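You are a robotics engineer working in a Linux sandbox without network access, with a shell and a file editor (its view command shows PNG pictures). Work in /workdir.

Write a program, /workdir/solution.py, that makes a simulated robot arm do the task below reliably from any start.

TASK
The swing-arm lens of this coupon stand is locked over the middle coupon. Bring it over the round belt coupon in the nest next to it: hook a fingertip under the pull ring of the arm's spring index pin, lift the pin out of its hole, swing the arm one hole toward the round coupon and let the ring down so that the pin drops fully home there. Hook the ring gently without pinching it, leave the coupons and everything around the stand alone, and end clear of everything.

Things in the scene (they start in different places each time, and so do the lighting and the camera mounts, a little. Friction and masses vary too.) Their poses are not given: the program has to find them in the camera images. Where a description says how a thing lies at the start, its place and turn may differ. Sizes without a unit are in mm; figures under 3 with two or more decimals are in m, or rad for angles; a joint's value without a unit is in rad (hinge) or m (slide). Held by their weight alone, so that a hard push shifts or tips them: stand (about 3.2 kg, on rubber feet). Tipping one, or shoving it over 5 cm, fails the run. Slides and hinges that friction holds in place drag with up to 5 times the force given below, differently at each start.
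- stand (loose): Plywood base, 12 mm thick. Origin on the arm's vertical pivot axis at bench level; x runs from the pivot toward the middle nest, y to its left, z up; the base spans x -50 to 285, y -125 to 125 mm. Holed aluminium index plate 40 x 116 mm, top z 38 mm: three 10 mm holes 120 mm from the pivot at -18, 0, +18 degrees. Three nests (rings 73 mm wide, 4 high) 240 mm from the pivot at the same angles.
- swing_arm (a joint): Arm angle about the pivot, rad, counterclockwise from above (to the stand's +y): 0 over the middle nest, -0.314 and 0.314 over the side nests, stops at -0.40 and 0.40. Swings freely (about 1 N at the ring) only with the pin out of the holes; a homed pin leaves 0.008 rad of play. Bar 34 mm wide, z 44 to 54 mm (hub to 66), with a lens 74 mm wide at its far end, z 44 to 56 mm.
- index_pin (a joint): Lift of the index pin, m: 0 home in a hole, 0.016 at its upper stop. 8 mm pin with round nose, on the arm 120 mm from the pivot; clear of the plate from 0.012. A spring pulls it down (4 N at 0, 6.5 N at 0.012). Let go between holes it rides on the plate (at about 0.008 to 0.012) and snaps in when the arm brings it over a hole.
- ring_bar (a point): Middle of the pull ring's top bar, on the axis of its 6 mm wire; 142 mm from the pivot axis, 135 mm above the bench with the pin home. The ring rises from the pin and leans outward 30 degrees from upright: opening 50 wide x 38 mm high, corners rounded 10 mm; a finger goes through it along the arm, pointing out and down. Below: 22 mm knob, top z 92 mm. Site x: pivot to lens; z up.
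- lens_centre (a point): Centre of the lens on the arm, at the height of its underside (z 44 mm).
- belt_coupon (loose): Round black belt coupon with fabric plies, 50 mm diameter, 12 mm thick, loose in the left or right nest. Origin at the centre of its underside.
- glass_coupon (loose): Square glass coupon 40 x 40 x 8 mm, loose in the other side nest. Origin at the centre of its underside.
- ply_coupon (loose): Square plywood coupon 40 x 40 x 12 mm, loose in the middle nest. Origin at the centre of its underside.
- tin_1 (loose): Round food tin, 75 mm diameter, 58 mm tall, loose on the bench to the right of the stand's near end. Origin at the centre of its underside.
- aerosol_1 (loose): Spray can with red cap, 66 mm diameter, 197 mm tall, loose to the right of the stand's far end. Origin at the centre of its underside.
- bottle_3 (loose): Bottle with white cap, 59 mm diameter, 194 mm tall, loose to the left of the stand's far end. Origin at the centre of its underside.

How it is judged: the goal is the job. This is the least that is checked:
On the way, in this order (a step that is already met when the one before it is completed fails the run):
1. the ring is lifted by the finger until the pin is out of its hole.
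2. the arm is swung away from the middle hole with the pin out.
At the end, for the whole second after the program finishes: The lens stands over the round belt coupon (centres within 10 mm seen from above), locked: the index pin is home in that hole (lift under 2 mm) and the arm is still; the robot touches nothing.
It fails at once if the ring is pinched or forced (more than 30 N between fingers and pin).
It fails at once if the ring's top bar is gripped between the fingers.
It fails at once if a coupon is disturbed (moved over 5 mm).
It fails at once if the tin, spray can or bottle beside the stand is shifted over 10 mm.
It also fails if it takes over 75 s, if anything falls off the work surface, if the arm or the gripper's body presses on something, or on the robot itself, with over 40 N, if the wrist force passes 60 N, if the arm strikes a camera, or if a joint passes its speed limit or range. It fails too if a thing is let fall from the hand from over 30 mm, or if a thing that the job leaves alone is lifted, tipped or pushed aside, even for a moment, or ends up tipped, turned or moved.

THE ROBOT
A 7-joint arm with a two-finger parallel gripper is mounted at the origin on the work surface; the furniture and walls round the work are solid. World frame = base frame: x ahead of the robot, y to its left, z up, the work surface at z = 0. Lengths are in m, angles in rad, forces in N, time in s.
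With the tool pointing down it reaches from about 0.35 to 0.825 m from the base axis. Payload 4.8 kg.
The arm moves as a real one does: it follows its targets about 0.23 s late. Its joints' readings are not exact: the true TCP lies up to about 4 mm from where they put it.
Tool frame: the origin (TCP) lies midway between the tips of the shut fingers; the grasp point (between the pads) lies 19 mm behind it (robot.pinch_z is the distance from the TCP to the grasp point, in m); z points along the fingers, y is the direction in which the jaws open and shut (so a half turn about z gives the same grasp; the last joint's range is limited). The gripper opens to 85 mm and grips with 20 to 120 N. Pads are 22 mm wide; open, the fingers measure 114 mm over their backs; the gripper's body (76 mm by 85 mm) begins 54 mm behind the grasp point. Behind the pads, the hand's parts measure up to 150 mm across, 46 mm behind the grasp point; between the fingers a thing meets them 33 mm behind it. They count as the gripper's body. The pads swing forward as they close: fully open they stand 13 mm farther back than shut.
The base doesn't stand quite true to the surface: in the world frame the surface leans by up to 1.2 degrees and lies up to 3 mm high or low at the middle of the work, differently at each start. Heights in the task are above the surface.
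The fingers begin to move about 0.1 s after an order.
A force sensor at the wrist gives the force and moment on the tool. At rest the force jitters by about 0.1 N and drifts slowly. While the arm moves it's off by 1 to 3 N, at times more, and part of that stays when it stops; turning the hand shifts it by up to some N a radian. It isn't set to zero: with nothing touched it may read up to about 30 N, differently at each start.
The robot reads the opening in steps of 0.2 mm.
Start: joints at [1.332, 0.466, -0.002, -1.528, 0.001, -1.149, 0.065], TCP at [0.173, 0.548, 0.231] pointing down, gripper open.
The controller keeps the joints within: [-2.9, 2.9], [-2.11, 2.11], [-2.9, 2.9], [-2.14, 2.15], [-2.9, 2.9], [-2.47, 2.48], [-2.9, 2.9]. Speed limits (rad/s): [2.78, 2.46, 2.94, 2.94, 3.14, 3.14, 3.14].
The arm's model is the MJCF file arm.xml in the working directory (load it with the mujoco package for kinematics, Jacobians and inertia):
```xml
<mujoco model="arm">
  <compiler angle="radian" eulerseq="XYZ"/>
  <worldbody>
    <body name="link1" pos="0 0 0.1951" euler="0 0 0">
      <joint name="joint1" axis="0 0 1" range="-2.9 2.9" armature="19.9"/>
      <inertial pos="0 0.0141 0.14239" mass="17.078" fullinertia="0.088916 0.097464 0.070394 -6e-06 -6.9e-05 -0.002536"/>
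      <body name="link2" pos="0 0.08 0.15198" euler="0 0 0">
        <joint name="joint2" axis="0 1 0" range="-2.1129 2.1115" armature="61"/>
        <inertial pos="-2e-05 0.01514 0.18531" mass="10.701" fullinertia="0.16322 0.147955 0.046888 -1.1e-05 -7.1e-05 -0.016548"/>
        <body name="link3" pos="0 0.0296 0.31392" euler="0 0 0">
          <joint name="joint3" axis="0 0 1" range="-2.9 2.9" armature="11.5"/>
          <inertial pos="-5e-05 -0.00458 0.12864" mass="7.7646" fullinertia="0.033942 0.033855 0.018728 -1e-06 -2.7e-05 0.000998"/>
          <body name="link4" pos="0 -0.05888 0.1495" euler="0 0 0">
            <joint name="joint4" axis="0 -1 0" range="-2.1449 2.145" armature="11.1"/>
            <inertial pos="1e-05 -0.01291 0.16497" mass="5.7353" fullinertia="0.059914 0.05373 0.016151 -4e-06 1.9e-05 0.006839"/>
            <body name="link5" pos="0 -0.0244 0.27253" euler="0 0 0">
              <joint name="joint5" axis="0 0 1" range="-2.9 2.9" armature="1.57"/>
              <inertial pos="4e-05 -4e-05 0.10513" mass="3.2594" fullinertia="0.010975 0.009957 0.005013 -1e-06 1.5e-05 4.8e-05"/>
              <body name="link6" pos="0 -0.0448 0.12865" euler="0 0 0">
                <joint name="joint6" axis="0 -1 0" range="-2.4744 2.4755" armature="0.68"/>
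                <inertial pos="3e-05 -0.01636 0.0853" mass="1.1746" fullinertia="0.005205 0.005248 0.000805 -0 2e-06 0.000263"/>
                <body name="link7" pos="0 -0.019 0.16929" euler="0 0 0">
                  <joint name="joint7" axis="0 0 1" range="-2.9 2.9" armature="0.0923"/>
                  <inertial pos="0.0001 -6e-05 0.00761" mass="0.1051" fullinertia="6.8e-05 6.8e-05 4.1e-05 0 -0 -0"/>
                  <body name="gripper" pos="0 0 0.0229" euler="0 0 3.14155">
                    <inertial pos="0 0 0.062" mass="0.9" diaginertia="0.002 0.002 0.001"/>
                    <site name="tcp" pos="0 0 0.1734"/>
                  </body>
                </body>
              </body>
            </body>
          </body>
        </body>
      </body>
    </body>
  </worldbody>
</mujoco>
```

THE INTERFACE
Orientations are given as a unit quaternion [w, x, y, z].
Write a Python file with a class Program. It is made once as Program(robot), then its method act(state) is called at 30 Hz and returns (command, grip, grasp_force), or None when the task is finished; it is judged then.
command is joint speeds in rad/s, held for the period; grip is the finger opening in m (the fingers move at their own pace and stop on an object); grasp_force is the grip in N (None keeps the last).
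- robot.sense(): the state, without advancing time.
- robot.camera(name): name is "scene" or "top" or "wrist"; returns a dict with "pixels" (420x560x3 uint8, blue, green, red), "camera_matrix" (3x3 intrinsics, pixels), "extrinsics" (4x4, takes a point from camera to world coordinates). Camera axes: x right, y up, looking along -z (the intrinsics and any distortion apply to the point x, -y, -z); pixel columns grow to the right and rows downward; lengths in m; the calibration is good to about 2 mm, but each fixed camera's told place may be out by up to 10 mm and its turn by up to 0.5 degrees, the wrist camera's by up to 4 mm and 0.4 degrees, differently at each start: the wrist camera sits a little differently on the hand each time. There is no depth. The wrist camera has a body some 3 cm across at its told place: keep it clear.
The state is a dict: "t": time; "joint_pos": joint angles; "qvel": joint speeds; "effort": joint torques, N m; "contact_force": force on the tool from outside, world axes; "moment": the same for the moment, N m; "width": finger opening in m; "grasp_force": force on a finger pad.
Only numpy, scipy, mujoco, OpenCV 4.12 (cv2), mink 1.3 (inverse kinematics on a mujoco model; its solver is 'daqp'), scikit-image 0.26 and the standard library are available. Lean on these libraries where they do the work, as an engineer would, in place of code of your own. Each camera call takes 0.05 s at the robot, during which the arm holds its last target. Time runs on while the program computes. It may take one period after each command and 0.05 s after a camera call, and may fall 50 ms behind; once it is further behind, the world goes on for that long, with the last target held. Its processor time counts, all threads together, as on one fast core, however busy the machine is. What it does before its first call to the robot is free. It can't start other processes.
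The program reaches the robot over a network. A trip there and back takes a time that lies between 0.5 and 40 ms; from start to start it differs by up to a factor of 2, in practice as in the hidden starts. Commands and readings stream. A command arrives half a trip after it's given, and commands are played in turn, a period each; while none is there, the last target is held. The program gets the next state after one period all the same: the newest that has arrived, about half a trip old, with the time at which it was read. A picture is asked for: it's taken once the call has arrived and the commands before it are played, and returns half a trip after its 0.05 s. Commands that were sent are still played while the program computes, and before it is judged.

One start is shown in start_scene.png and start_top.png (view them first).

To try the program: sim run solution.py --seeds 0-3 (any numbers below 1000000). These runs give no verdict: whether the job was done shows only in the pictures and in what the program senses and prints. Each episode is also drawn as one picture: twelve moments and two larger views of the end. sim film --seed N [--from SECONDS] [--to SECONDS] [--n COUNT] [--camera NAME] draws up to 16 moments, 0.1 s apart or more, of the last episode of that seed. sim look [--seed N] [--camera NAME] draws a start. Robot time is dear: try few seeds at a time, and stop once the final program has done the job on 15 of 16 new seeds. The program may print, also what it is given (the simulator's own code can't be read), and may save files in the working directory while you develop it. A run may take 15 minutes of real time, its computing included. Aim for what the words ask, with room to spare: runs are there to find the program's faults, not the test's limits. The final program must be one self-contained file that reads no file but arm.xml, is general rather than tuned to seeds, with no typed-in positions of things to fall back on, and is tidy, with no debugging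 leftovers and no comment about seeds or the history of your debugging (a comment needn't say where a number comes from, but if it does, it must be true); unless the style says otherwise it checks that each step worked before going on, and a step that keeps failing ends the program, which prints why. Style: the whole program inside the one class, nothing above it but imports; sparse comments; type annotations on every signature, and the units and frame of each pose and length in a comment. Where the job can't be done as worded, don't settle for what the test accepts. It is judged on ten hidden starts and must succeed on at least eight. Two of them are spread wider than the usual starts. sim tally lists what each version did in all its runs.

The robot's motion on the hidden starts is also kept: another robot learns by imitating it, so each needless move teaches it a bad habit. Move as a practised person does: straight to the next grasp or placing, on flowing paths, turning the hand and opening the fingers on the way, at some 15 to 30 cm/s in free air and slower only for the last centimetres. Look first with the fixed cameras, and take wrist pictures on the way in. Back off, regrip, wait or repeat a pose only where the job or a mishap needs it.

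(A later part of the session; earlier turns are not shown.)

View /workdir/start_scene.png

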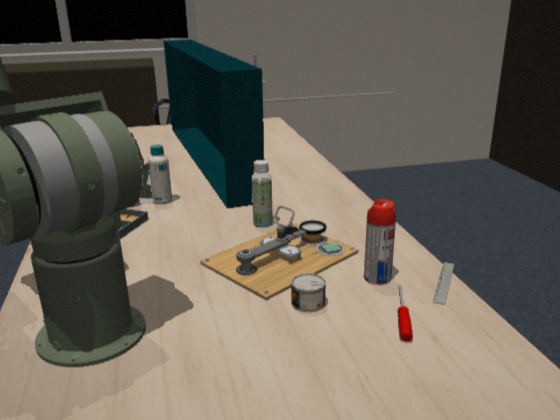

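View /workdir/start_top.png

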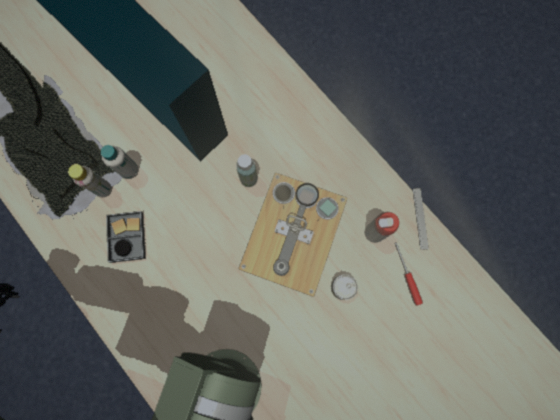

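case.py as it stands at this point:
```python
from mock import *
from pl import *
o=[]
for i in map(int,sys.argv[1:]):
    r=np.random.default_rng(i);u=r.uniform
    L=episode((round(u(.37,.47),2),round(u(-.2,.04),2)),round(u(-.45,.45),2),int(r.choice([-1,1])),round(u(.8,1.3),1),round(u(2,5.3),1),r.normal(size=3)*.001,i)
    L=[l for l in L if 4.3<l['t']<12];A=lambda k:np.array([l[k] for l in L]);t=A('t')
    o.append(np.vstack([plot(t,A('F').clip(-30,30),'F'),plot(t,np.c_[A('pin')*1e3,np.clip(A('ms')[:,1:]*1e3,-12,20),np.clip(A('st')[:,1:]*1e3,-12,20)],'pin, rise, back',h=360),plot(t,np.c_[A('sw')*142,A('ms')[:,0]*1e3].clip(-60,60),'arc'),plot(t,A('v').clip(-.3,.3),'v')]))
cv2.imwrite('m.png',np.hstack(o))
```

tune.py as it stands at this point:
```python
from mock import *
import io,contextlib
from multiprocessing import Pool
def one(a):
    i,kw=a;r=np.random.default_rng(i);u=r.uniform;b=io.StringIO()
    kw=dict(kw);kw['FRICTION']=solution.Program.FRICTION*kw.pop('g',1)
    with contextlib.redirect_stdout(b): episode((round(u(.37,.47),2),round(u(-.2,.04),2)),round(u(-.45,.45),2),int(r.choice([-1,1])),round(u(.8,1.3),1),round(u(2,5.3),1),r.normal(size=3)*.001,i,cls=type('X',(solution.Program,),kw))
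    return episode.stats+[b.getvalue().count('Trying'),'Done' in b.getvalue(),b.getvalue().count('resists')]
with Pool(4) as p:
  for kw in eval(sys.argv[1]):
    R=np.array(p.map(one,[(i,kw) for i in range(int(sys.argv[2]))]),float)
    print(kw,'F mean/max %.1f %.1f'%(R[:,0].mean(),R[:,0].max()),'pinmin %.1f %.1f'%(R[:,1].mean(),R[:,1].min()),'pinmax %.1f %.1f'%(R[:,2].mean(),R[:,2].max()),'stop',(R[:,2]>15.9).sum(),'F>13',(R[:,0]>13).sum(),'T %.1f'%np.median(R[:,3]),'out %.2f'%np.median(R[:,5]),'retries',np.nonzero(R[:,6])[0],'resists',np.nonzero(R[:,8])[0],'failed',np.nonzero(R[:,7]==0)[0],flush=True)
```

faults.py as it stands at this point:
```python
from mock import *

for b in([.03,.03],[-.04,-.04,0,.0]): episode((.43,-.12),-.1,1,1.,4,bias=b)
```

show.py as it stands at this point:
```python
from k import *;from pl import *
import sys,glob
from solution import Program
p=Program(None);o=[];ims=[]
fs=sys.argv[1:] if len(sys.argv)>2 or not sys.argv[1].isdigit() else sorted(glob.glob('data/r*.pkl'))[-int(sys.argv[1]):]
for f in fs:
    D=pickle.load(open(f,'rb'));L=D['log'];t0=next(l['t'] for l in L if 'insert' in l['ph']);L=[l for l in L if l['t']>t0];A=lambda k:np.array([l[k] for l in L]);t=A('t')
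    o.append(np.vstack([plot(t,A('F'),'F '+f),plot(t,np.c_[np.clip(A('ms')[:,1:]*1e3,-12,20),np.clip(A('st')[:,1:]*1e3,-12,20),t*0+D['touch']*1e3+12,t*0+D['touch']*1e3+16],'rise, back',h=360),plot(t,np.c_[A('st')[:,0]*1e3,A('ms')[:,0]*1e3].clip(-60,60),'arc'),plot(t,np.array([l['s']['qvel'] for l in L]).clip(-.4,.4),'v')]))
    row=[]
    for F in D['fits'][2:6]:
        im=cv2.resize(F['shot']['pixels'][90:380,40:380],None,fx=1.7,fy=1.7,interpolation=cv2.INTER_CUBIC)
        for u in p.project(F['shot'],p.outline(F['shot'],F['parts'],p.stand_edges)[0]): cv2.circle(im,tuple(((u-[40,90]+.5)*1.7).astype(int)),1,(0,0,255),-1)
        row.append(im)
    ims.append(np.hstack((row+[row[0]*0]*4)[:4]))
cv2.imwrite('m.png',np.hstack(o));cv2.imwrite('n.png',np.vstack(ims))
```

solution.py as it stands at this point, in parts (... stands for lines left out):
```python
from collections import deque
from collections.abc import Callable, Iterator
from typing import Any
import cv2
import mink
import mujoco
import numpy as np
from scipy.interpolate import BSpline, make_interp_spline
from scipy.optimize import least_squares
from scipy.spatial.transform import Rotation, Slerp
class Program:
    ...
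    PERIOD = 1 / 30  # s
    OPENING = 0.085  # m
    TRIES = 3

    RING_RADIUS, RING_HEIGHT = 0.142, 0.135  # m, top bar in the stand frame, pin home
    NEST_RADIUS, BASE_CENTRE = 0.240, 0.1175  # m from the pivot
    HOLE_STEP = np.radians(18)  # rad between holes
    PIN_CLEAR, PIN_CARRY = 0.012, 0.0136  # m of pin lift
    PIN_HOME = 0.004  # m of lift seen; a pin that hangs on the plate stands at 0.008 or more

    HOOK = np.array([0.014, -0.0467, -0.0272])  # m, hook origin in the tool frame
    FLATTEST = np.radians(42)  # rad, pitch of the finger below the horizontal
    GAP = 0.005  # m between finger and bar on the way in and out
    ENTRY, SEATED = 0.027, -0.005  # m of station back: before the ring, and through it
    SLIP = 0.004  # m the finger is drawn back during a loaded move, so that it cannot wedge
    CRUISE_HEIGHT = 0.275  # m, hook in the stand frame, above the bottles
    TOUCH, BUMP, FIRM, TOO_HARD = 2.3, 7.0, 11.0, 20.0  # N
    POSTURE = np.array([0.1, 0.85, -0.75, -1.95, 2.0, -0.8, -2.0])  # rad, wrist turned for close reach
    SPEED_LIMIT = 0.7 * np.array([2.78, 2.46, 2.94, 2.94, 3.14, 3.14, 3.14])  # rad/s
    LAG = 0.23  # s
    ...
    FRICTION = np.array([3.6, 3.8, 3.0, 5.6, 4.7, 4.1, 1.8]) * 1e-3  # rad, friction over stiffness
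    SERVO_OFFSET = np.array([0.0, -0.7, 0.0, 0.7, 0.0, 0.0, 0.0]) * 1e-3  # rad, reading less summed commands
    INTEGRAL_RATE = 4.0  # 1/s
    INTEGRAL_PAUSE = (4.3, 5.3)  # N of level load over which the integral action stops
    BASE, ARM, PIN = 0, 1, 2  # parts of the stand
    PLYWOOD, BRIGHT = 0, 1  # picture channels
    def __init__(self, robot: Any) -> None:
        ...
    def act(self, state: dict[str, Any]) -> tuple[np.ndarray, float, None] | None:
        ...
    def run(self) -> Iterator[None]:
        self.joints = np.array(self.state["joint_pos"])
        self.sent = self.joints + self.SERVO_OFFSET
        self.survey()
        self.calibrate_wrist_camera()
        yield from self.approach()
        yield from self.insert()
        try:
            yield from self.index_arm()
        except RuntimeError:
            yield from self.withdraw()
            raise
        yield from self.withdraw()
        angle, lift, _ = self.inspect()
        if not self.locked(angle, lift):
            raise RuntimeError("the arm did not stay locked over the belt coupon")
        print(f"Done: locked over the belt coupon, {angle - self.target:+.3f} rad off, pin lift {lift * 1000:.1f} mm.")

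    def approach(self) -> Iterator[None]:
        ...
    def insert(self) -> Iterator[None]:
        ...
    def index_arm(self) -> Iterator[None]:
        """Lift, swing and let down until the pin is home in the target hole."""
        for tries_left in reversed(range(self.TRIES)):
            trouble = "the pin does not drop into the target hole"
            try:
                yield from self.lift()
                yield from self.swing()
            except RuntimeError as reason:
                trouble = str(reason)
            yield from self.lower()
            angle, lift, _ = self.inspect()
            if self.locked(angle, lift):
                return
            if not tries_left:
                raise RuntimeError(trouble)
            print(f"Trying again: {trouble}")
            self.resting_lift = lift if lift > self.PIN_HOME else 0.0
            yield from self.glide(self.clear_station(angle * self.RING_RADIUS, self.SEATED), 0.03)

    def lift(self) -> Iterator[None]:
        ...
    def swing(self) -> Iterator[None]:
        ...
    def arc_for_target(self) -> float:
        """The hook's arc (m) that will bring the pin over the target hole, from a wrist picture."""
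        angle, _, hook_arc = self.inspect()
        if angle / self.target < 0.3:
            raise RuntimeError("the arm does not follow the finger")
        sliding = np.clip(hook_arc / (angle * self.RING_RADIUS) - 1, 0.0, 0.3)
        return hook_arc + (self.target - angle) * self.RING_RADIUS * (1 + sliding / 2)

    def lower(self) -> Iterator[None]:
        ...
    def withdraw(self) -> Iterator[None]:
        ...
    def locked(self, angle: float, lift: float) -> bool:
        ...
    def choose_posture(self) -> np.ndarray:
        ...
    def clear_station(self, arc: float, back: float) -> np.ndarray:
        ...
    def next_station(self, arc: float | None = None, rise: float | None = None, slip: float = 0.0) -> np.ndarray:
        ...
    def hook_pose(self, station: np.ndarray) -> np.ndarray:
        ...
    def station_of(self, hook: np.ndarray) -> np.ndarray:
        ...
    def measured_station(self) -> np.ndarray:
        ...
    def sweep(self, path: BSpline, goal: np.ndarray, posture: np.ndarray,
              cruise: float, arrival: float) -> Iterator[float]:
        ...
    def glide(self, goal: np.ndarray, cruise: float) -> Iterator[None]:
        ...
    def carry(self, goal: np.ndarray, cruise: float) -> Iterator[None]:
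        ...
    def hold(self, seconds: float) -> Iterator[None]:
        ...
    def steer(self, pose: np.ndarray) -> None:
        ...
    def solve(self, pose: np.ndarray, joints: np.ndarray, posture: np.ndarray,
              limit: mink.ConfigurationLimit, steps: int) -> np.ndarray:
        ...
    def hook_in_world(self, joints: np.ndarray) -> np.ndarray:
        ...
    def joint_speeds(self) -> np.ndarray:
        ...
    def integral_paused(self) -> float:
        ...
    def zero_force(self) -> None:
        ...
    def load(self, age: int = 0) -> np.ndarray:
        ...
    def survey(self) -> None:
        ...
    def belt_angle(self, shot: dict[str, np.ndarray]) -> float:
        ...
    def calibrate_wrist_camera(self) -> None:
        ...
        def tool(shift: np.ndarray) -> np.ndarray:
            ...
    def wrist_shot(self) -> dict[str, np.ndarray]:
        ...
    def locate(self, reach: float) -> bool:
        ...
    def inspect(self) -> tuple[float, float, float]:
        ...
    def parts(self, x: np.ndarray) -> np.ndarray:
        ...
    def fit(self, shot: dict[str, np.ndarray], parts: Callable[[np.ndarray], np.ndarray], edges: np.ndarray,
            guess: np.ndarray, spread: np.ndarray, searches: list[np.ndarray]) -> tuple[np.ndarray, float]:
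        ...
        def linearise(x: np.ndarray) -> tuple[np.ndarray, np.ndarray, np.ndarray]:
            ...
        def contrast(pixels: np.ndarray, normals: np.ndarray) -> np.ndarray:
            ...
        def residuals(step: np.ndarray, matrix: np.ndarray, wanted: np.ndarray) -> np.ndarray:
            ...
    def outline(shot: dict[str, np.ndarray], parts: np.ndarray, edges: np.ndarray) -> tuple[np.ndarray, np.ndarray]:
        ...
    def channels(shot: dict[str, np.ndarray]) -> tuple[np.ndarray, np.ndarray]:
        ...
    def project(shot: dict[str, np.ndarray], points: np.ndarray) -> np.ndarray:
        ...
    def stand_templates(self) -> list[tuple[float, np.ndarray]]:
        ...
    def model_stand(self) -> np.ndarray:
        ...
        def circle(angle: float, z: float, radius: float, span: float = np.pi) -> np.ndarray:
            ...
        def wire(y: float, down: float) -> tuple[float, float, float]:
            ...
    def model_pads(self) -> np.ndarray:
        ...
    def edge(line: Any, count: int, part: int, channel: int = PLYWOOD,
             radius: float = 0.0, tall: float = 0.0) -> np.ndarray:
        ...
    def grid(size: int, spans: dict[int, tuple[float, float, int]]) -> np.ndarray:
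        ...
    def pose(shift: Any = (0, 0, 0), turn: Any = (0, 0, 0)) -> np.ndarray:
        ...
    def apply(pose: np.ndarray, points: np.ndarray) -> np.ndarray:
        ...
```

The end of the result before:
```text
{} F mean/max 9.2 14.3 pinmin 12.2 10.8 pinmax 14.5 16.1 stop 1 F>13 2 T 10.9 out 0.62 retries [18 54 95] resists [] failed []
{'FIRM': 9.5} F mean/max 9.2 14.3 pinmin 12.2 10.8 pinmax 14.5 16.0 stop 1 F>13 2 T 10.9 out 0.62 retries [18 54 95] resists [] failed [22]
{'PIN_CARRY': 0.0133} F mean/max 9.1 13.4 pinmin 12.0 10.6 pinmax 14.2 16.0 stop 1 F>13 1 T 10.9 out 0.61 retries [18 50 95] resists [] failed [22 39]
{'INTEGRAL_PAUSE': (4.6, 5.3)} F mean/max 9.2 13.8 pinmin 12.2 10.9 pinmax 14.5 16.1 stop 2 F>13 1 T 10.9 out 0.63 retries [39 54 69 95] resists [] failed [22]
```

```bash
cd /workdir; sed -i 's/^o=\[\]/o=[];solution.Program.PIN_CARRY=float(__import__("os").environ.get("C",solution.Program.PIN_CARRY))/' case.py; C=.0133 python case.py 22 39 18
```

View /workdir/m.png

```text
Stopped: the finger is caught on the way out
(0.41, -0.15) -0.37 -1 mu 1.0 drag 5.3 pitch 49 T 12.1 end [-0.323  0.001] Fmax 12.1 pin in swing 12.0 14.1 vmax 1.43 q4 -2.06
Stopped: the finger is caught on the way out
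(0.42, -0.07) -0.33 -1 mu 1.1 drag 4.6 pitch 51 T 11.0 end [-0.319  0.001] Fmax 12.3 pin in swing 12.0 13.9 vmax 1.56 q4 -2.05
Trying again: the arm does not follow the finger
Done: locked over the belt coupon, +0.003 rad off, pin lift 1.5 mm.
(0.41, -0.03) -0.2 -1 mu 1.3 drag 3.9 pitch 54 T 14.3 end [-0.313 -0.   ] Fmax 9.9 pin in swing 11.9 14.1 vmax 1.48 q4 -2.06
```

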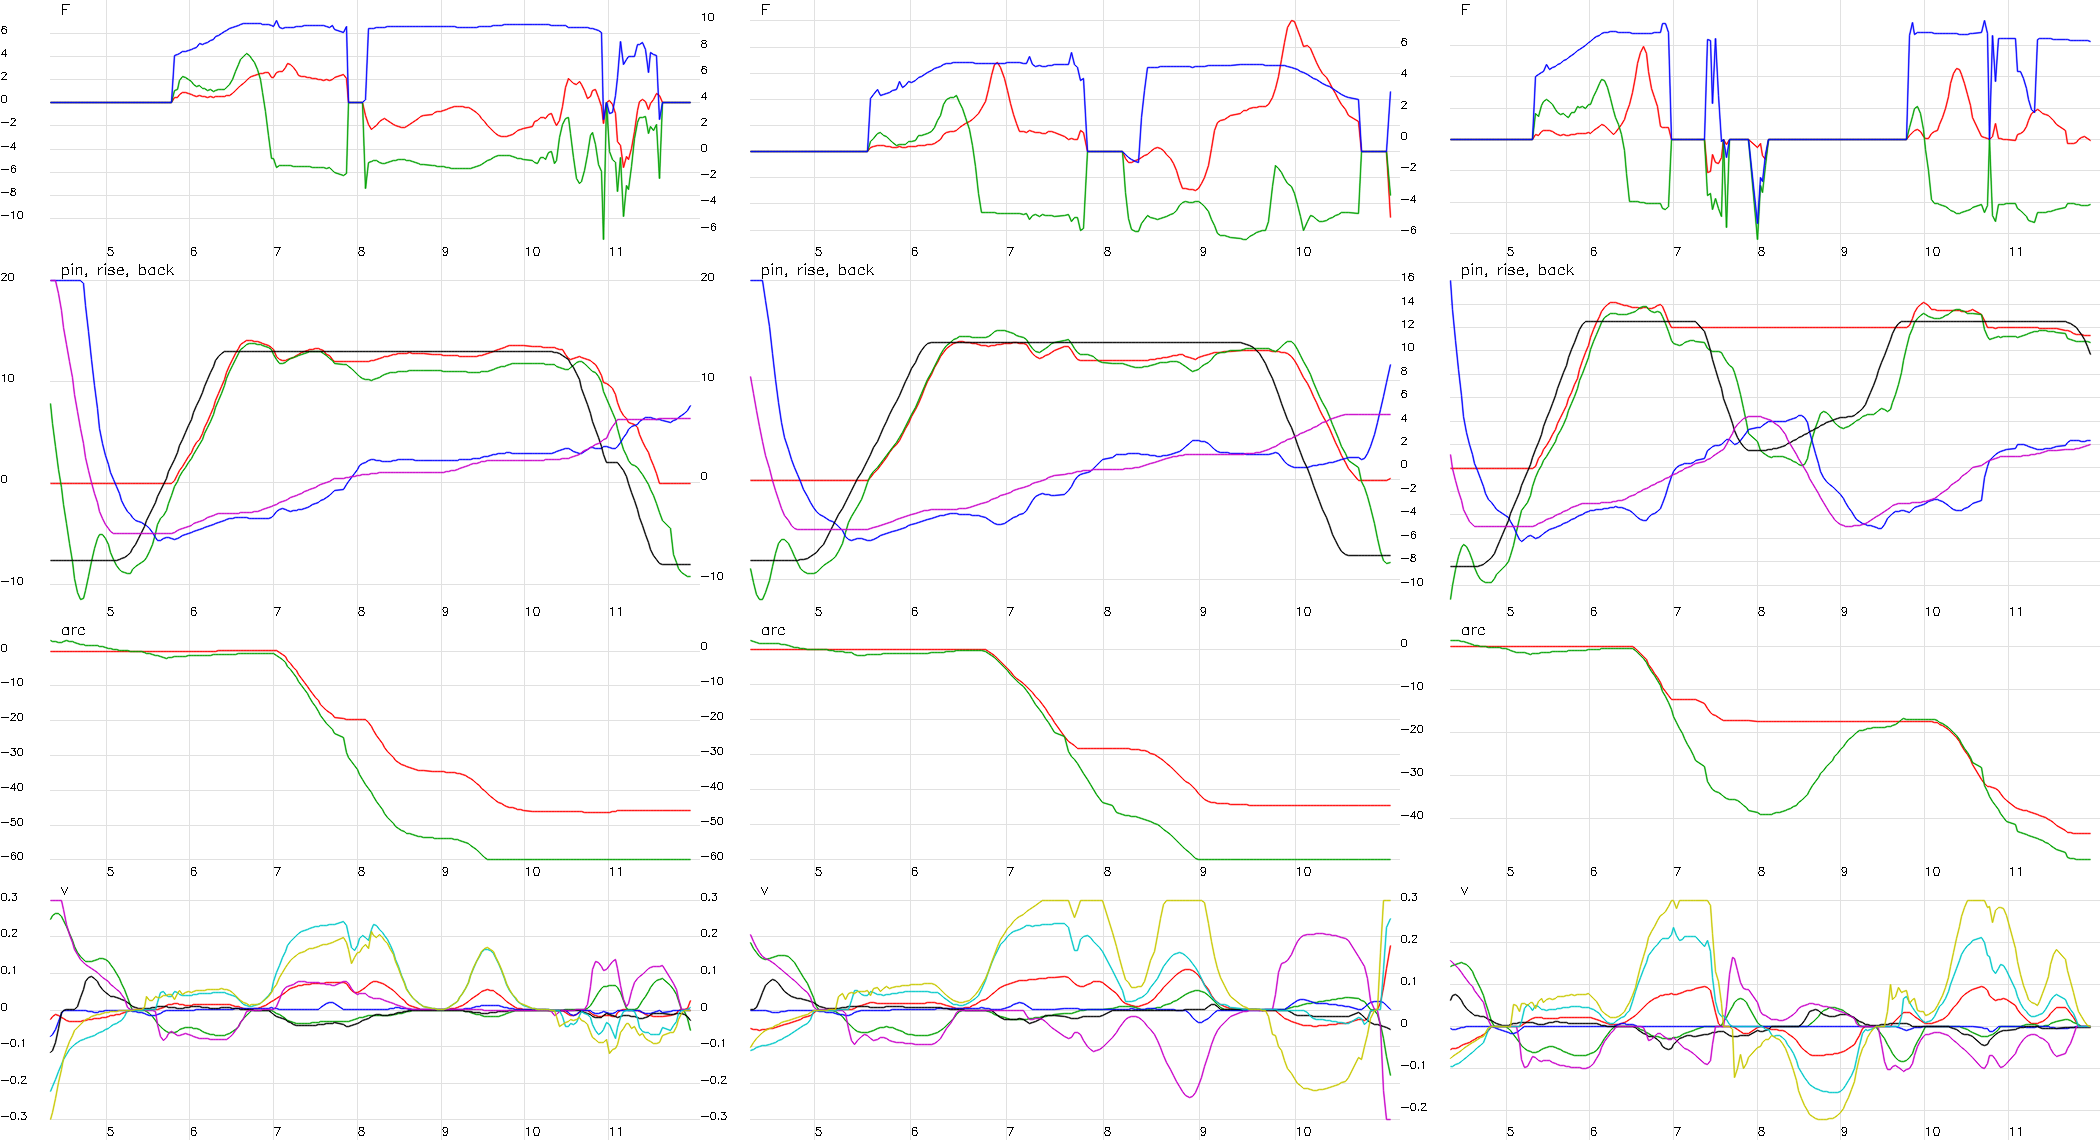

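```bash
cd /workdir; python - <<'E'
s=open('solution.py').read()
def rep(a,b):
    global s
    assert s.count(a)==1,a
    s=s.replace(a,b)
rep('''            angle, lift, _ = self.inspect()
            if self.locked(angle, lift):
                return
''','''            angle, lift, hook_arc = self.inspect()
            ring_arc = angle * self.RING_RADIUS
            if abs(hook_arc - ring_arc) > 0.013:  # m; the finger has slid into a corner of the ring
                yield from self.glide(self.next_station(arc=ring_arc), 0.04)
            if self.locked(angle, lift):
                return
''')
rep("self.clear_station(angle * self.RING_RADIUS, self.SEATED)","self.clear_station(ring_arc, self.SEATED)")
rep("angle / self.target < 0.3","angle / self.target < 0.1")
rep("0.012, 0.0136","0.012, 0.0138")
open('solution.py','w').write(s)
E
awk 'length>120{print FILENAME": "FNR}' solution.py
OMP_NUM_THREADS=1 python tune.py "[{},dict(PIN_CARRY=.0133)]" 160; python faults.py; cat solution.py devtail.py > dev.py; sim run dev.py --seeds 502 | grep -v drawn;  sim run dev.py --seeds 8 | grep -v drawn; python show.py 2
```

View /workdir/m.png

```text
{} F mean/max 9.5 16.8 pinmin 12.2 11.0 pinmax 14.7 16.1 stop 12 F>13 11 T 10.9 out 0.62 retries [ 22  54 150] resists [] failed []
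{'PIN_CARRY': 0.0133} F mean/max 9.3 19.5 pinmin 12.0 10.6 pinmax 14.2 16.1 stop 3 F>13 5 T 10.9 out 0.61 retries [] resists [] failed []
Trying again: the pin does not drop into the target hole
Done: locked over the belt coupon, -0.007 rad off, pin lift 0.3 mm.
(0.43, -0.12) -0.1 1 mu 1.0 drag 4 pitch 42 T 14.5 end [ 0.306 -0.   ] Fmax 8.7 pin in swing 12.3 15.3 vmax 1.6 q4 -2.09
Trying again: the pin does not drop into the target hole
Done: locked over the belt coupon, +0.008 rad off, pin lift 0.3 mm.
(0.43, -0.12) -0.1 1 mu 1.0 drag 4 pitch 42 T 14.5 end [ 0.321 -0.   ] Fmax 8.6 pin in swing 12.0 15.7 vmax 1.6 q4 -2.09
seed 502: ran (12.05 s)
  peaks (forces smoothed over 0.04 s; joint_speed as a share of its limit): {'wrist_N': 9.17, 'joint_speed': 0.43}
  printed:
    inspect t=7.54 angle-target 0.1395 lift 14.0 slip -4.4 sup 0.75
    inspect t=8.07 angle-target 0.0249 lift 13.6 slip -5.5 sup 0.69
    inspect t=9.31 angle-target -0.0077 lift 0.9 slip -5.4 sup 0.65
    inspect t=10.68 angle-target -0.0084 lift 0.2 slip -5.8 sup 0.83
    Done: locked over the belt coupon, -0.008 rad off, pin lift 0.2 mm.
    data/r922047781.pkl pitch 54 target -0.31 touch 2.1 pad [1.9 0.4 1.5] sup [0.75, 0.81, 0.81, 0.75, 0.69, 0.65, 0.83]
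1 run
seed 8: ran (12.06 s)
  peaks (forces smoothed over 0.04 s; joint_speed as a share of its limit): {'wrist_N': 8.88, 'joint_speed': 0.41}
  printed:
    inspect t=7.55 angle-target 0.1554 lift 13.8 slip -5.6 sup 0.69
    inspect t=8.15 angle-target 0.0263 lift 13.4 slip -7.8 sup 0.63
    inspect t=9.32 angle-target -0.0001 lift 1.3 slip -8.9 sup 0.62
    inspect t=10.68 angle-target -0.0001 lift 0.6 slip -6.8 sup 0.77
    Done: locked over the belt coupon, -0.000 rad off, pin lift 0.6 mm.
    data/r922049937.pkl pitch 47 target -0.31 touch 1.7 pad [-0.7 -0.9 -1.7] sup [0.83, 0.79, 0.79, 0.69, 0.63, 0.62, 0.77]
1 run
```

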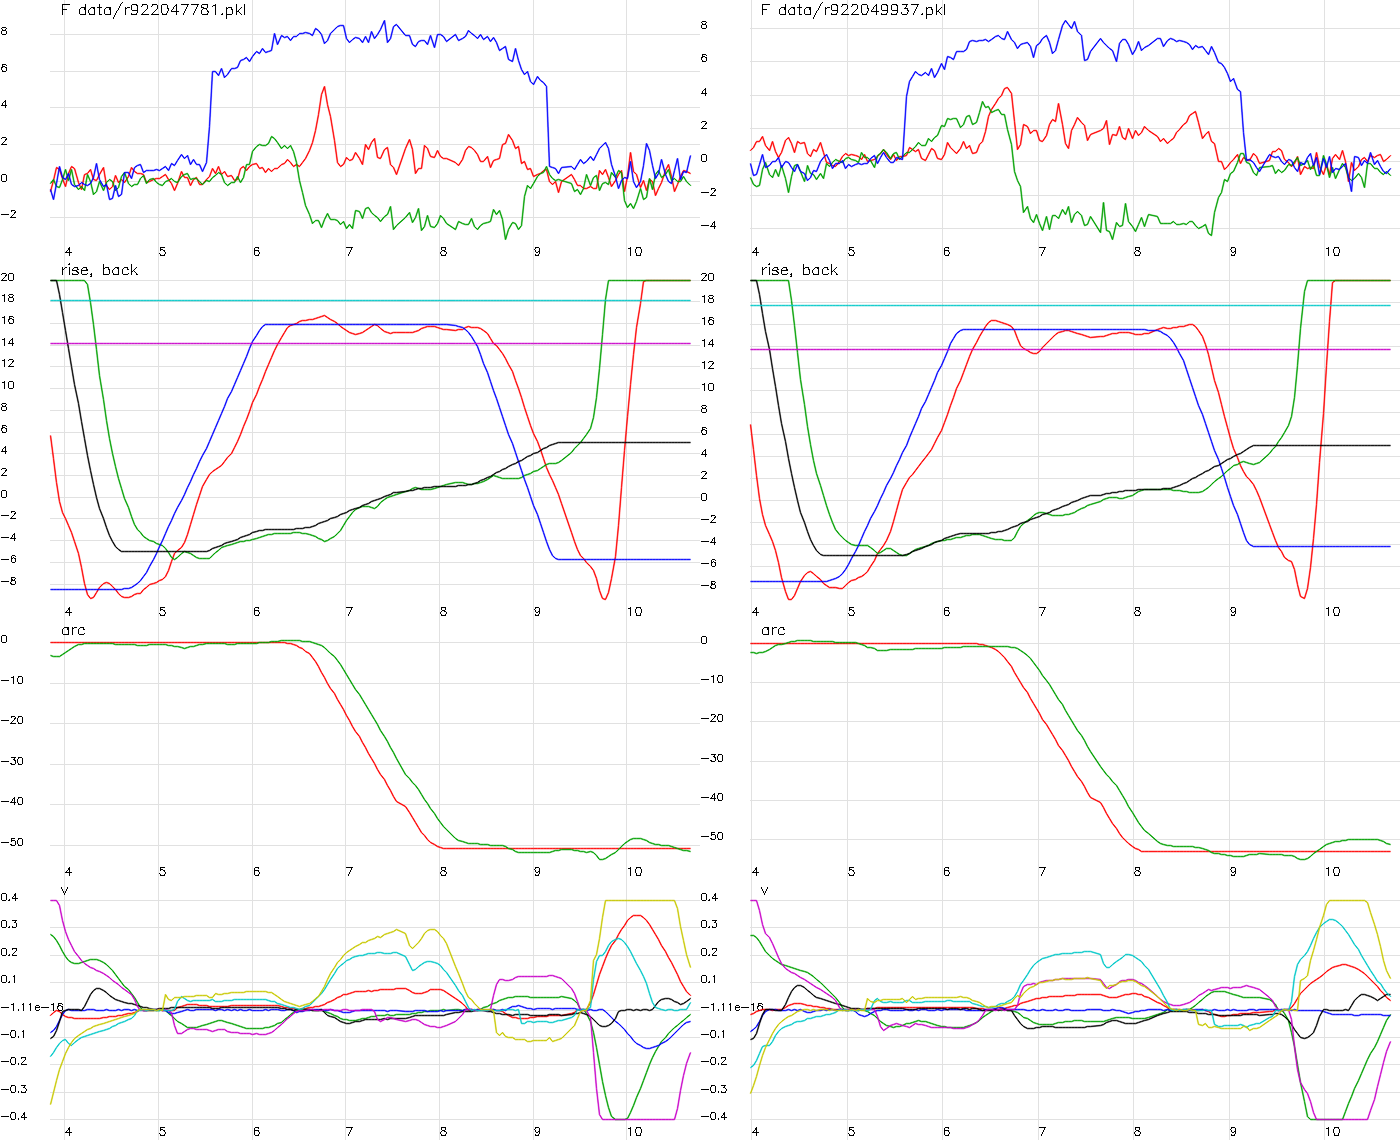

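```bash
cd /workdir; md5sum solution.py; sim run solution.py --seeds 700-707 | tee a.txt | grep -v -E "drawn|printed"; if [ $(grep -c Done a.txt) -eq 8 ]; then sim run solution.py --seeds 708-715 | tee b.txt | grep -v -E "drawn|printed"; fi; grep -h drawn a.txt b.txt | head -20
```

```text
ed51c74b0ad1ed435b60dc5d3c3d60de  solution.py
seed 700: ran (12.31 s)
  peaks (forces smoothed over 0.04 s; joint_speed as a share of its limit): {'wrist_N': 8.2, 'joint_speed': 0.38}
    Done: locked over the belt coupon, -0.003 rad off, pin lift 0.4 mm.
seed 701: ran (12.57 s)
  peaks (forces smoothed over 0.04 s; joint_speed as a share of its limit): {'wrist_N': 8.25, 'joint_speed': 0.41}
    Done: locked over the belt coupon, +0.000 rad off, pin lift 0.9 mm.
seed 702: ran (12.25 s)
  peaks (forces smoothed over 0.04 s; joint_speed as a share of its limit): {'wrist_N': 10.42, 'joint_speed': 0.41}
    Done: locked over the belt coupon, -0.009 rad off, pin lift 0.3 mm.
seed 703: ran (12.18 s)
  peaks (forces smoothed over 0.04 s; joint_speed as a share of its limit): {'wrist_N': 7.98, 'joint_speed': 0.5}
    Done: locked over the belt coupon, -0.006 rad off, pin lift 0.4 mm.
seed 704: ran (12.04 s)
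  peaks (forces smoothed over 0.04 s; joint_speed as a share of its limit): {'wrist_N': 8.35, 'joint_speed': 0.4}
    Done: locked over the belt coupon, -0.001 rad off, pin lift 0.3 mm.
seed 705: ran (12.08 s)
  peaks (forces smoothed over 0.04 s; joint_speed as a share of its limit): {'wrist_N': 8.18, 'joint_speed': 0.51}
    Done: locked over the belt coupon, +0.000 rad off, pin lift 0.7 mm.
seed 706: ran (11.85 s)
  peaks (forces smoothed over 0.04 s; joint_speed as a share of its limit): {'wrist_N': 9.04, 'joint_speed': 0.5}
    Done: locked over the belt coupon, -0.006 rad off, pin lift 0.8 mm.
seed 707: ran (12.67 s)
  peaks (forces smoothed over 0.04 s; joint_speed as a share of its limit): {'wrist_N': 8.32, 'joint_speed': 0.49}
    Done: locked over the belt coupon, -0.001 rad off, pin lift 0.8 mm.
8 run
seed 708: ran (12.81 s)
  peaks (forces smoothed over 0.04 s; joint_speed as a share of its limit): {'wrist_N': 10.42, 'joint_speed': 0.48}
    Done: locked over the belt coupon, -0.002 rad off, pin lift 0.7 mm.
seed 709: ran (12.82 s)
  peaks (forces smoothed over 0.04 s; joint_speed as a share of its limit): {'wrist_N': 12.57, 'joint_speed': 0.43}
    Done: locked over the belt coupon, -0.008 rad off, pin lift 0.4 mm.
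seed 710: ran (12.4 s)
  peaks (forces smoothed over 0.04 s; joint_speed as a share of its limit): {'wrist_N': 10.56, 'joint_speed': 0.46}
    Done: locked over the belt coupon, -0.001 rad off, pin lift 1.5 mm.
seed 711: ran (12.08 s)
  peaks (forces smoothed over 0.04 s; joint_speed as a share of its limit): {'wrist_N': 8.32, 'joint_speed': 0.38}
    Done: locked over the belt coupon, +0.002 rad off, pin lift 0.7 mm.
seed 712: ran (12.39 s)
  peaks (forces smoothed over 0.04 s; joint_speed as a share of its limit): {'wrist_N': 10.72, 'joint_speed': 0.46}
    Done: locked over the belt coupon, +0.002 rad off, pin lift 0.9 mm.
seed 713: ran (12.6 s)
  peaks (forces smoothed over 0.04 s; joint_speed as a share of its limit): {'wrist_N': 8.47, 'joint_speed': 0.47}
    Done: locked over the belt coupon, -0.006 rad off, pin lift -0.1 mm.
seed 714: ran (12.12 s)
  peaks (forces smoothed over 0.04 s; joint_speed as a share of its limit): {'wrist_N': 8.6, 'joint_speed': 0.39}
    Done: locked over the belt coupon, +0.002 rad off, pin lift 0.3 mm.
seed 715: ran (12.53 s)
  peaks (forces smoothed over 0.04 s; joint_speed as a share of its limit): {'wrist_N': 9.04, 'joint_speed': 0.4}
    Done: locked over the belt coupon, +0.002 rad off, pin lift 0.1 mm.
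8 run
seed 700 drawn, picture: /workdir/pics/film_33_700.png
seed 701 drawn, picture: /workdir/pics/film_33_701.png
seed 702 drawn, picture: /workdir/pics/film_33_702.png
seed 703 drawn, picture: /workdir/pics/film_33_703.png
seed 704 drawn, picture: /workdir/pics/film_33_704.png
seed 705 drawn, picture: /workdir/pics/film_33_705.png
seed 706 drawn, picture: /workdir/pics/film_33_706.png
seed 707 drawn, picture: /workdir/pics/film_33_707.png
seed 708 drawn, picture: /workdir/pics/film_41_708.png
seed 709 drawn, picture: /workdir/pics/film_41_709.png
seed 710 drawn, picture: /workdir/pics/film_41_710.png
seed 711 drawn, picture: /workdir/pics/film_41_711.png
seed 712 drawn, picture: /workdir/pics/film_41_712.png
seed 713 drawn, picture: /workdir/pics/film_41_713.png
seed 714 drawn, picture: /workdir/pics/film_41_714.png
seed 715 drawn, picture: /workdir/pics/film_41_715.png
```

```bash
cd /workdir; for s in $(seq 700 715); do f=$(sim look --seed $s --camera top | awk '{print $2}'); mv $f looks/t$s.png; done
python -c "
import cv2,glob,numpy as np
o=[]
for s in range(700,716):
    f=cv2.imread(glob.glob(f'pics/film_*_{s}.png')[0]);a=cv2.resize(cv2.imread(f'looks/t{s}.png'),(600,450))[120:330,200:440];b=f[675:,600:][120:330,200:440];w=cv2.resize(f[675:,:600][120:400,90:410],(240,210))
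    o.append(np.hstack([a,b,w]))
o+=[o[0]*0]*2
cv2.imwrite('m.png',np.vstack([np.hstack(o[i:i+3]) for i in range(0,18,3)]))"
sim film --seed 709 --from 4.5 --to 11.5 --n 16 --camera wrist; sim tally
```

View /workdir/m.png

```text
picture: /workdir/pics/part_0_709.png
version 1, cap.py: 2 runs, on seeds 0-1; peak wrist force 0 N, highest fall 0 mm, largest shift of a thing to be left alone 0 mm
version 2, hover.py: 3 runs, on seeds 0-2; peak wrist force 1 N, highest fall 0 mm, largest shift of a thing to be left alone 0 mm
version 3, dev.py: 2 runs, on seeds 0-1; peak wrist force 9 N, highest fall 0 mm, largest shift of a thing to be left alone 0 mm
version 4, dev.py: 4 runs, on seeds 7-10; peak wrist force 10 N, highest fall 0 mm, largest shift of a thing to be left alone 0 mm
version 5, dev.py: 3 runs, on seeds 23-24,36; peak wrist force 9 N, highest fall 0 mm, largest shift of a thing to be left alone 0 mm
version 6, solution.py: 8 runs, on seeds 500-507; peak wrist force 16 N, highest fall 0 mm, largest shift of a thing to be left alone 0 mm
version 7, dev.py: 1 runs, on seeds 502; peak wrist force 16 N, highest fall 0 mm, largest shift of a thing to be left alone 0 mm
version 8, dev.py: 2 runs, on seeds 8,502; peak wrist force 9 N, highest fall 0 mm, largest shift of a thing to be left alone 0 mm
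version 9, solution.py as it stands: 16 runs, on seeds 700-715; peak wrist force 13 N, highest fall 0 mm, largest shift of a thing to be left alone 0 mm
```

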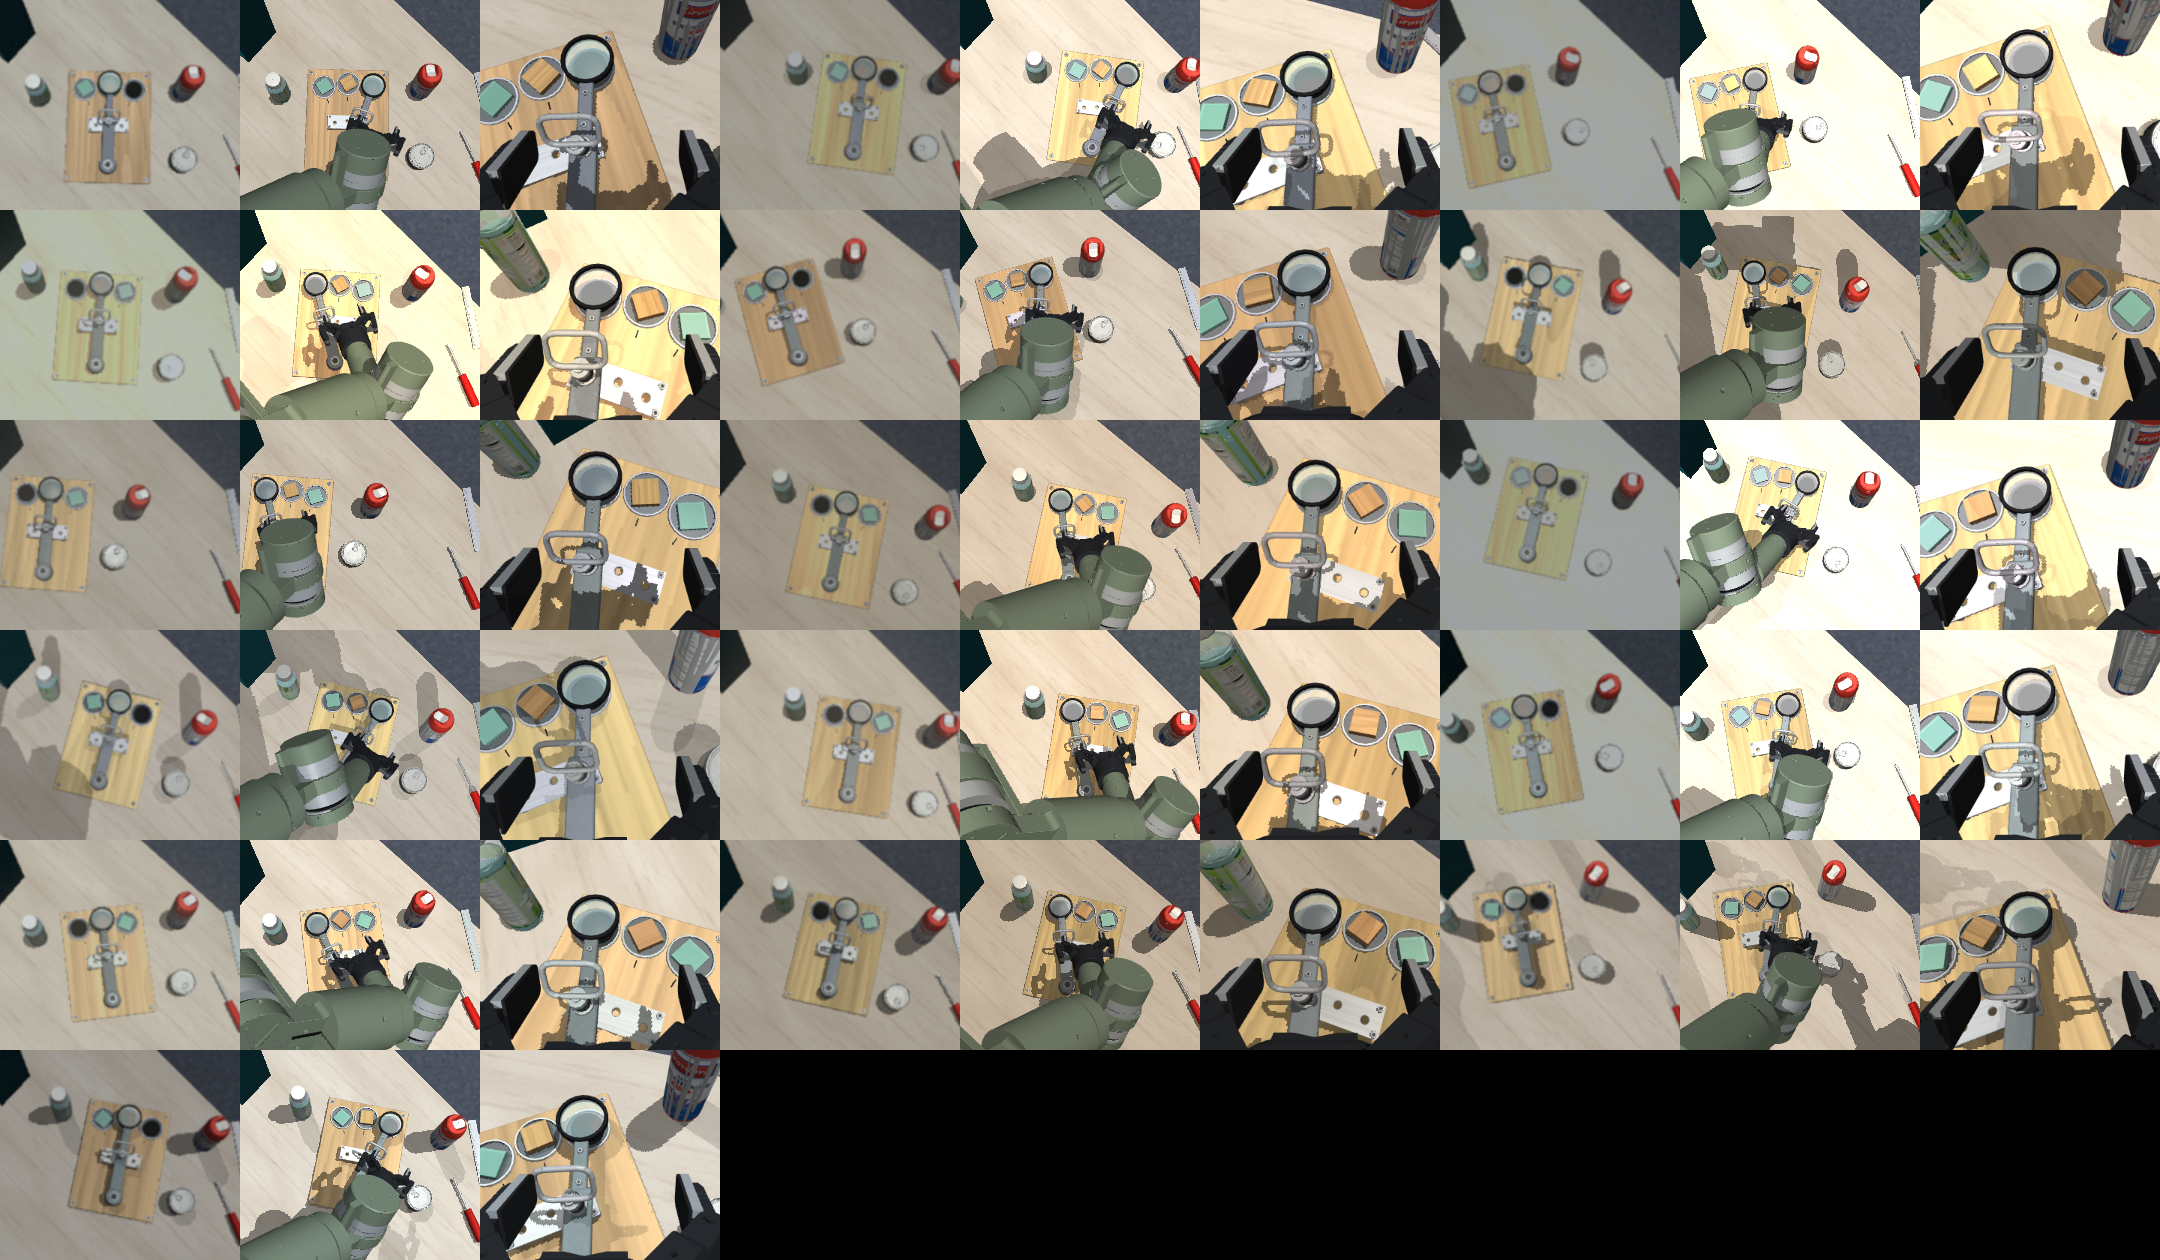

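View /workdir/pics/part_0_709.png

```bash
cd /workdir && md5sum solution.py && sim tally | tail -30 && wc -l solution.py
```

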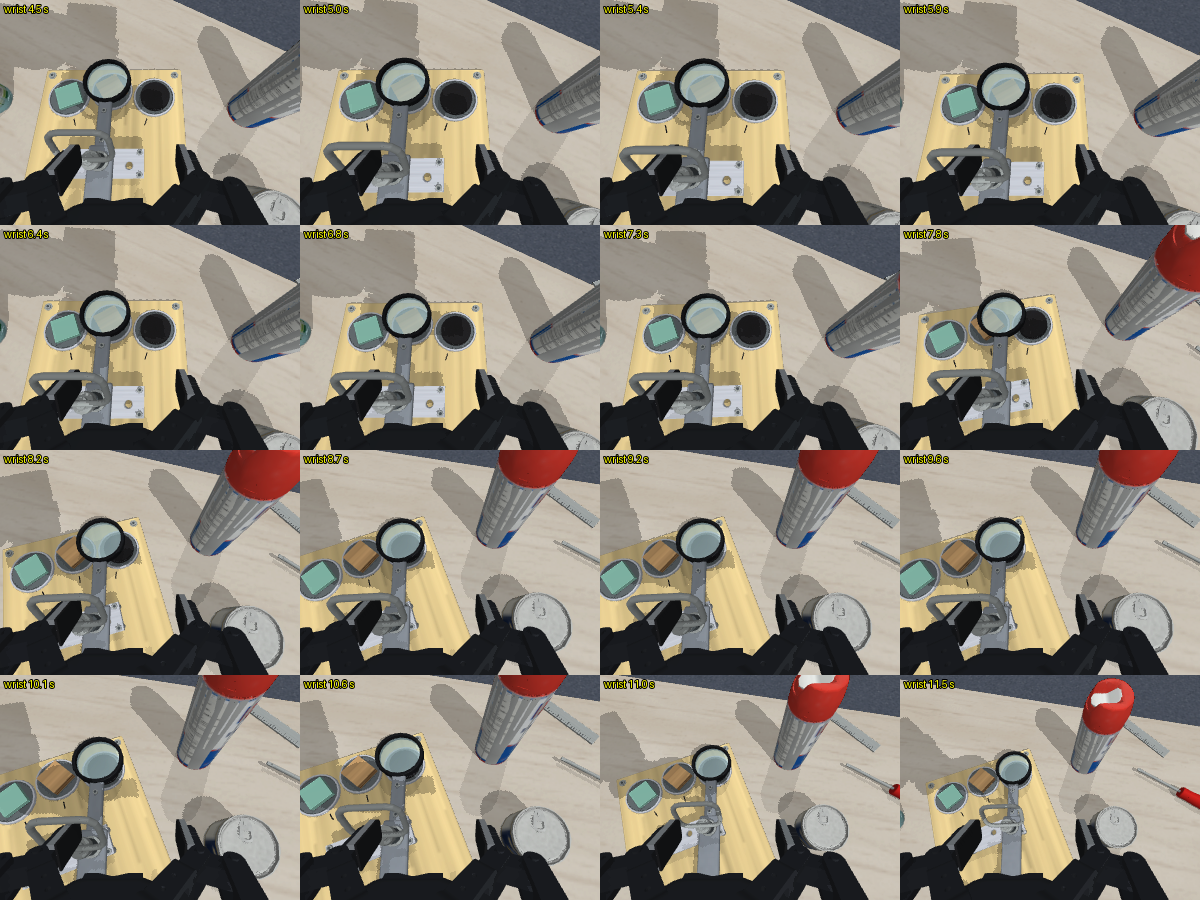

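```text
ed51c74b0ad1ed435b60dc5d3c3d60de  solution.py
version 1, cap.py: 2 runs, on seeds 0-1; peak wrist force 0 N, highest fall 0 mm, largest shift of a thing to be left alone 0 mm
version 2, hover.py: 3 runs, on seeds 0-2; peak wrist force 1 N, highest fall 0 mm, largest shift of a thing to be left alone 0 mm
version 3, dev.py: 2 runs, on seeds 0-1; peak wrist force 9 N, highest fall 0 mm, largest shift of a thing to be left alone 0 mm
version 4, dev.py: 4 runs, on seeds 7-10; peak wrist force 10 N, highest fall 0 mm, largest shift of a thing to be left alone 0 mm
version 5, dev.py: 3 runs, on seeds 23-24,36; peak wrist force 9 N, highest fall 0 mm, largest shift of a thing to be left alone 0 mm
version 6, solution.py: 8 runs, on seeds 500-507; peak wrist force 16 N, highest fall 0 mm, largest shift of a thing to be left alone 0 mm
version 7, dev.py: 1 runs, on seeds 502; peak wrist force 16 N, highest fall 0 mm, largest shift of a thing to be left alone 0 mm
version 8, dev.py: 2 runs, on seeds 8,502; peak wrist force 9 N, highest fall 0 mm, largest shift of a thing to be left alone 0 mm
version 9, solution.py as it stands: 16 runs, on seeds 700-715; peak wrist force 13 N, highest fall 0 mm, largest shift of a thing to be left alone 0 mm
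629 solution.py
```

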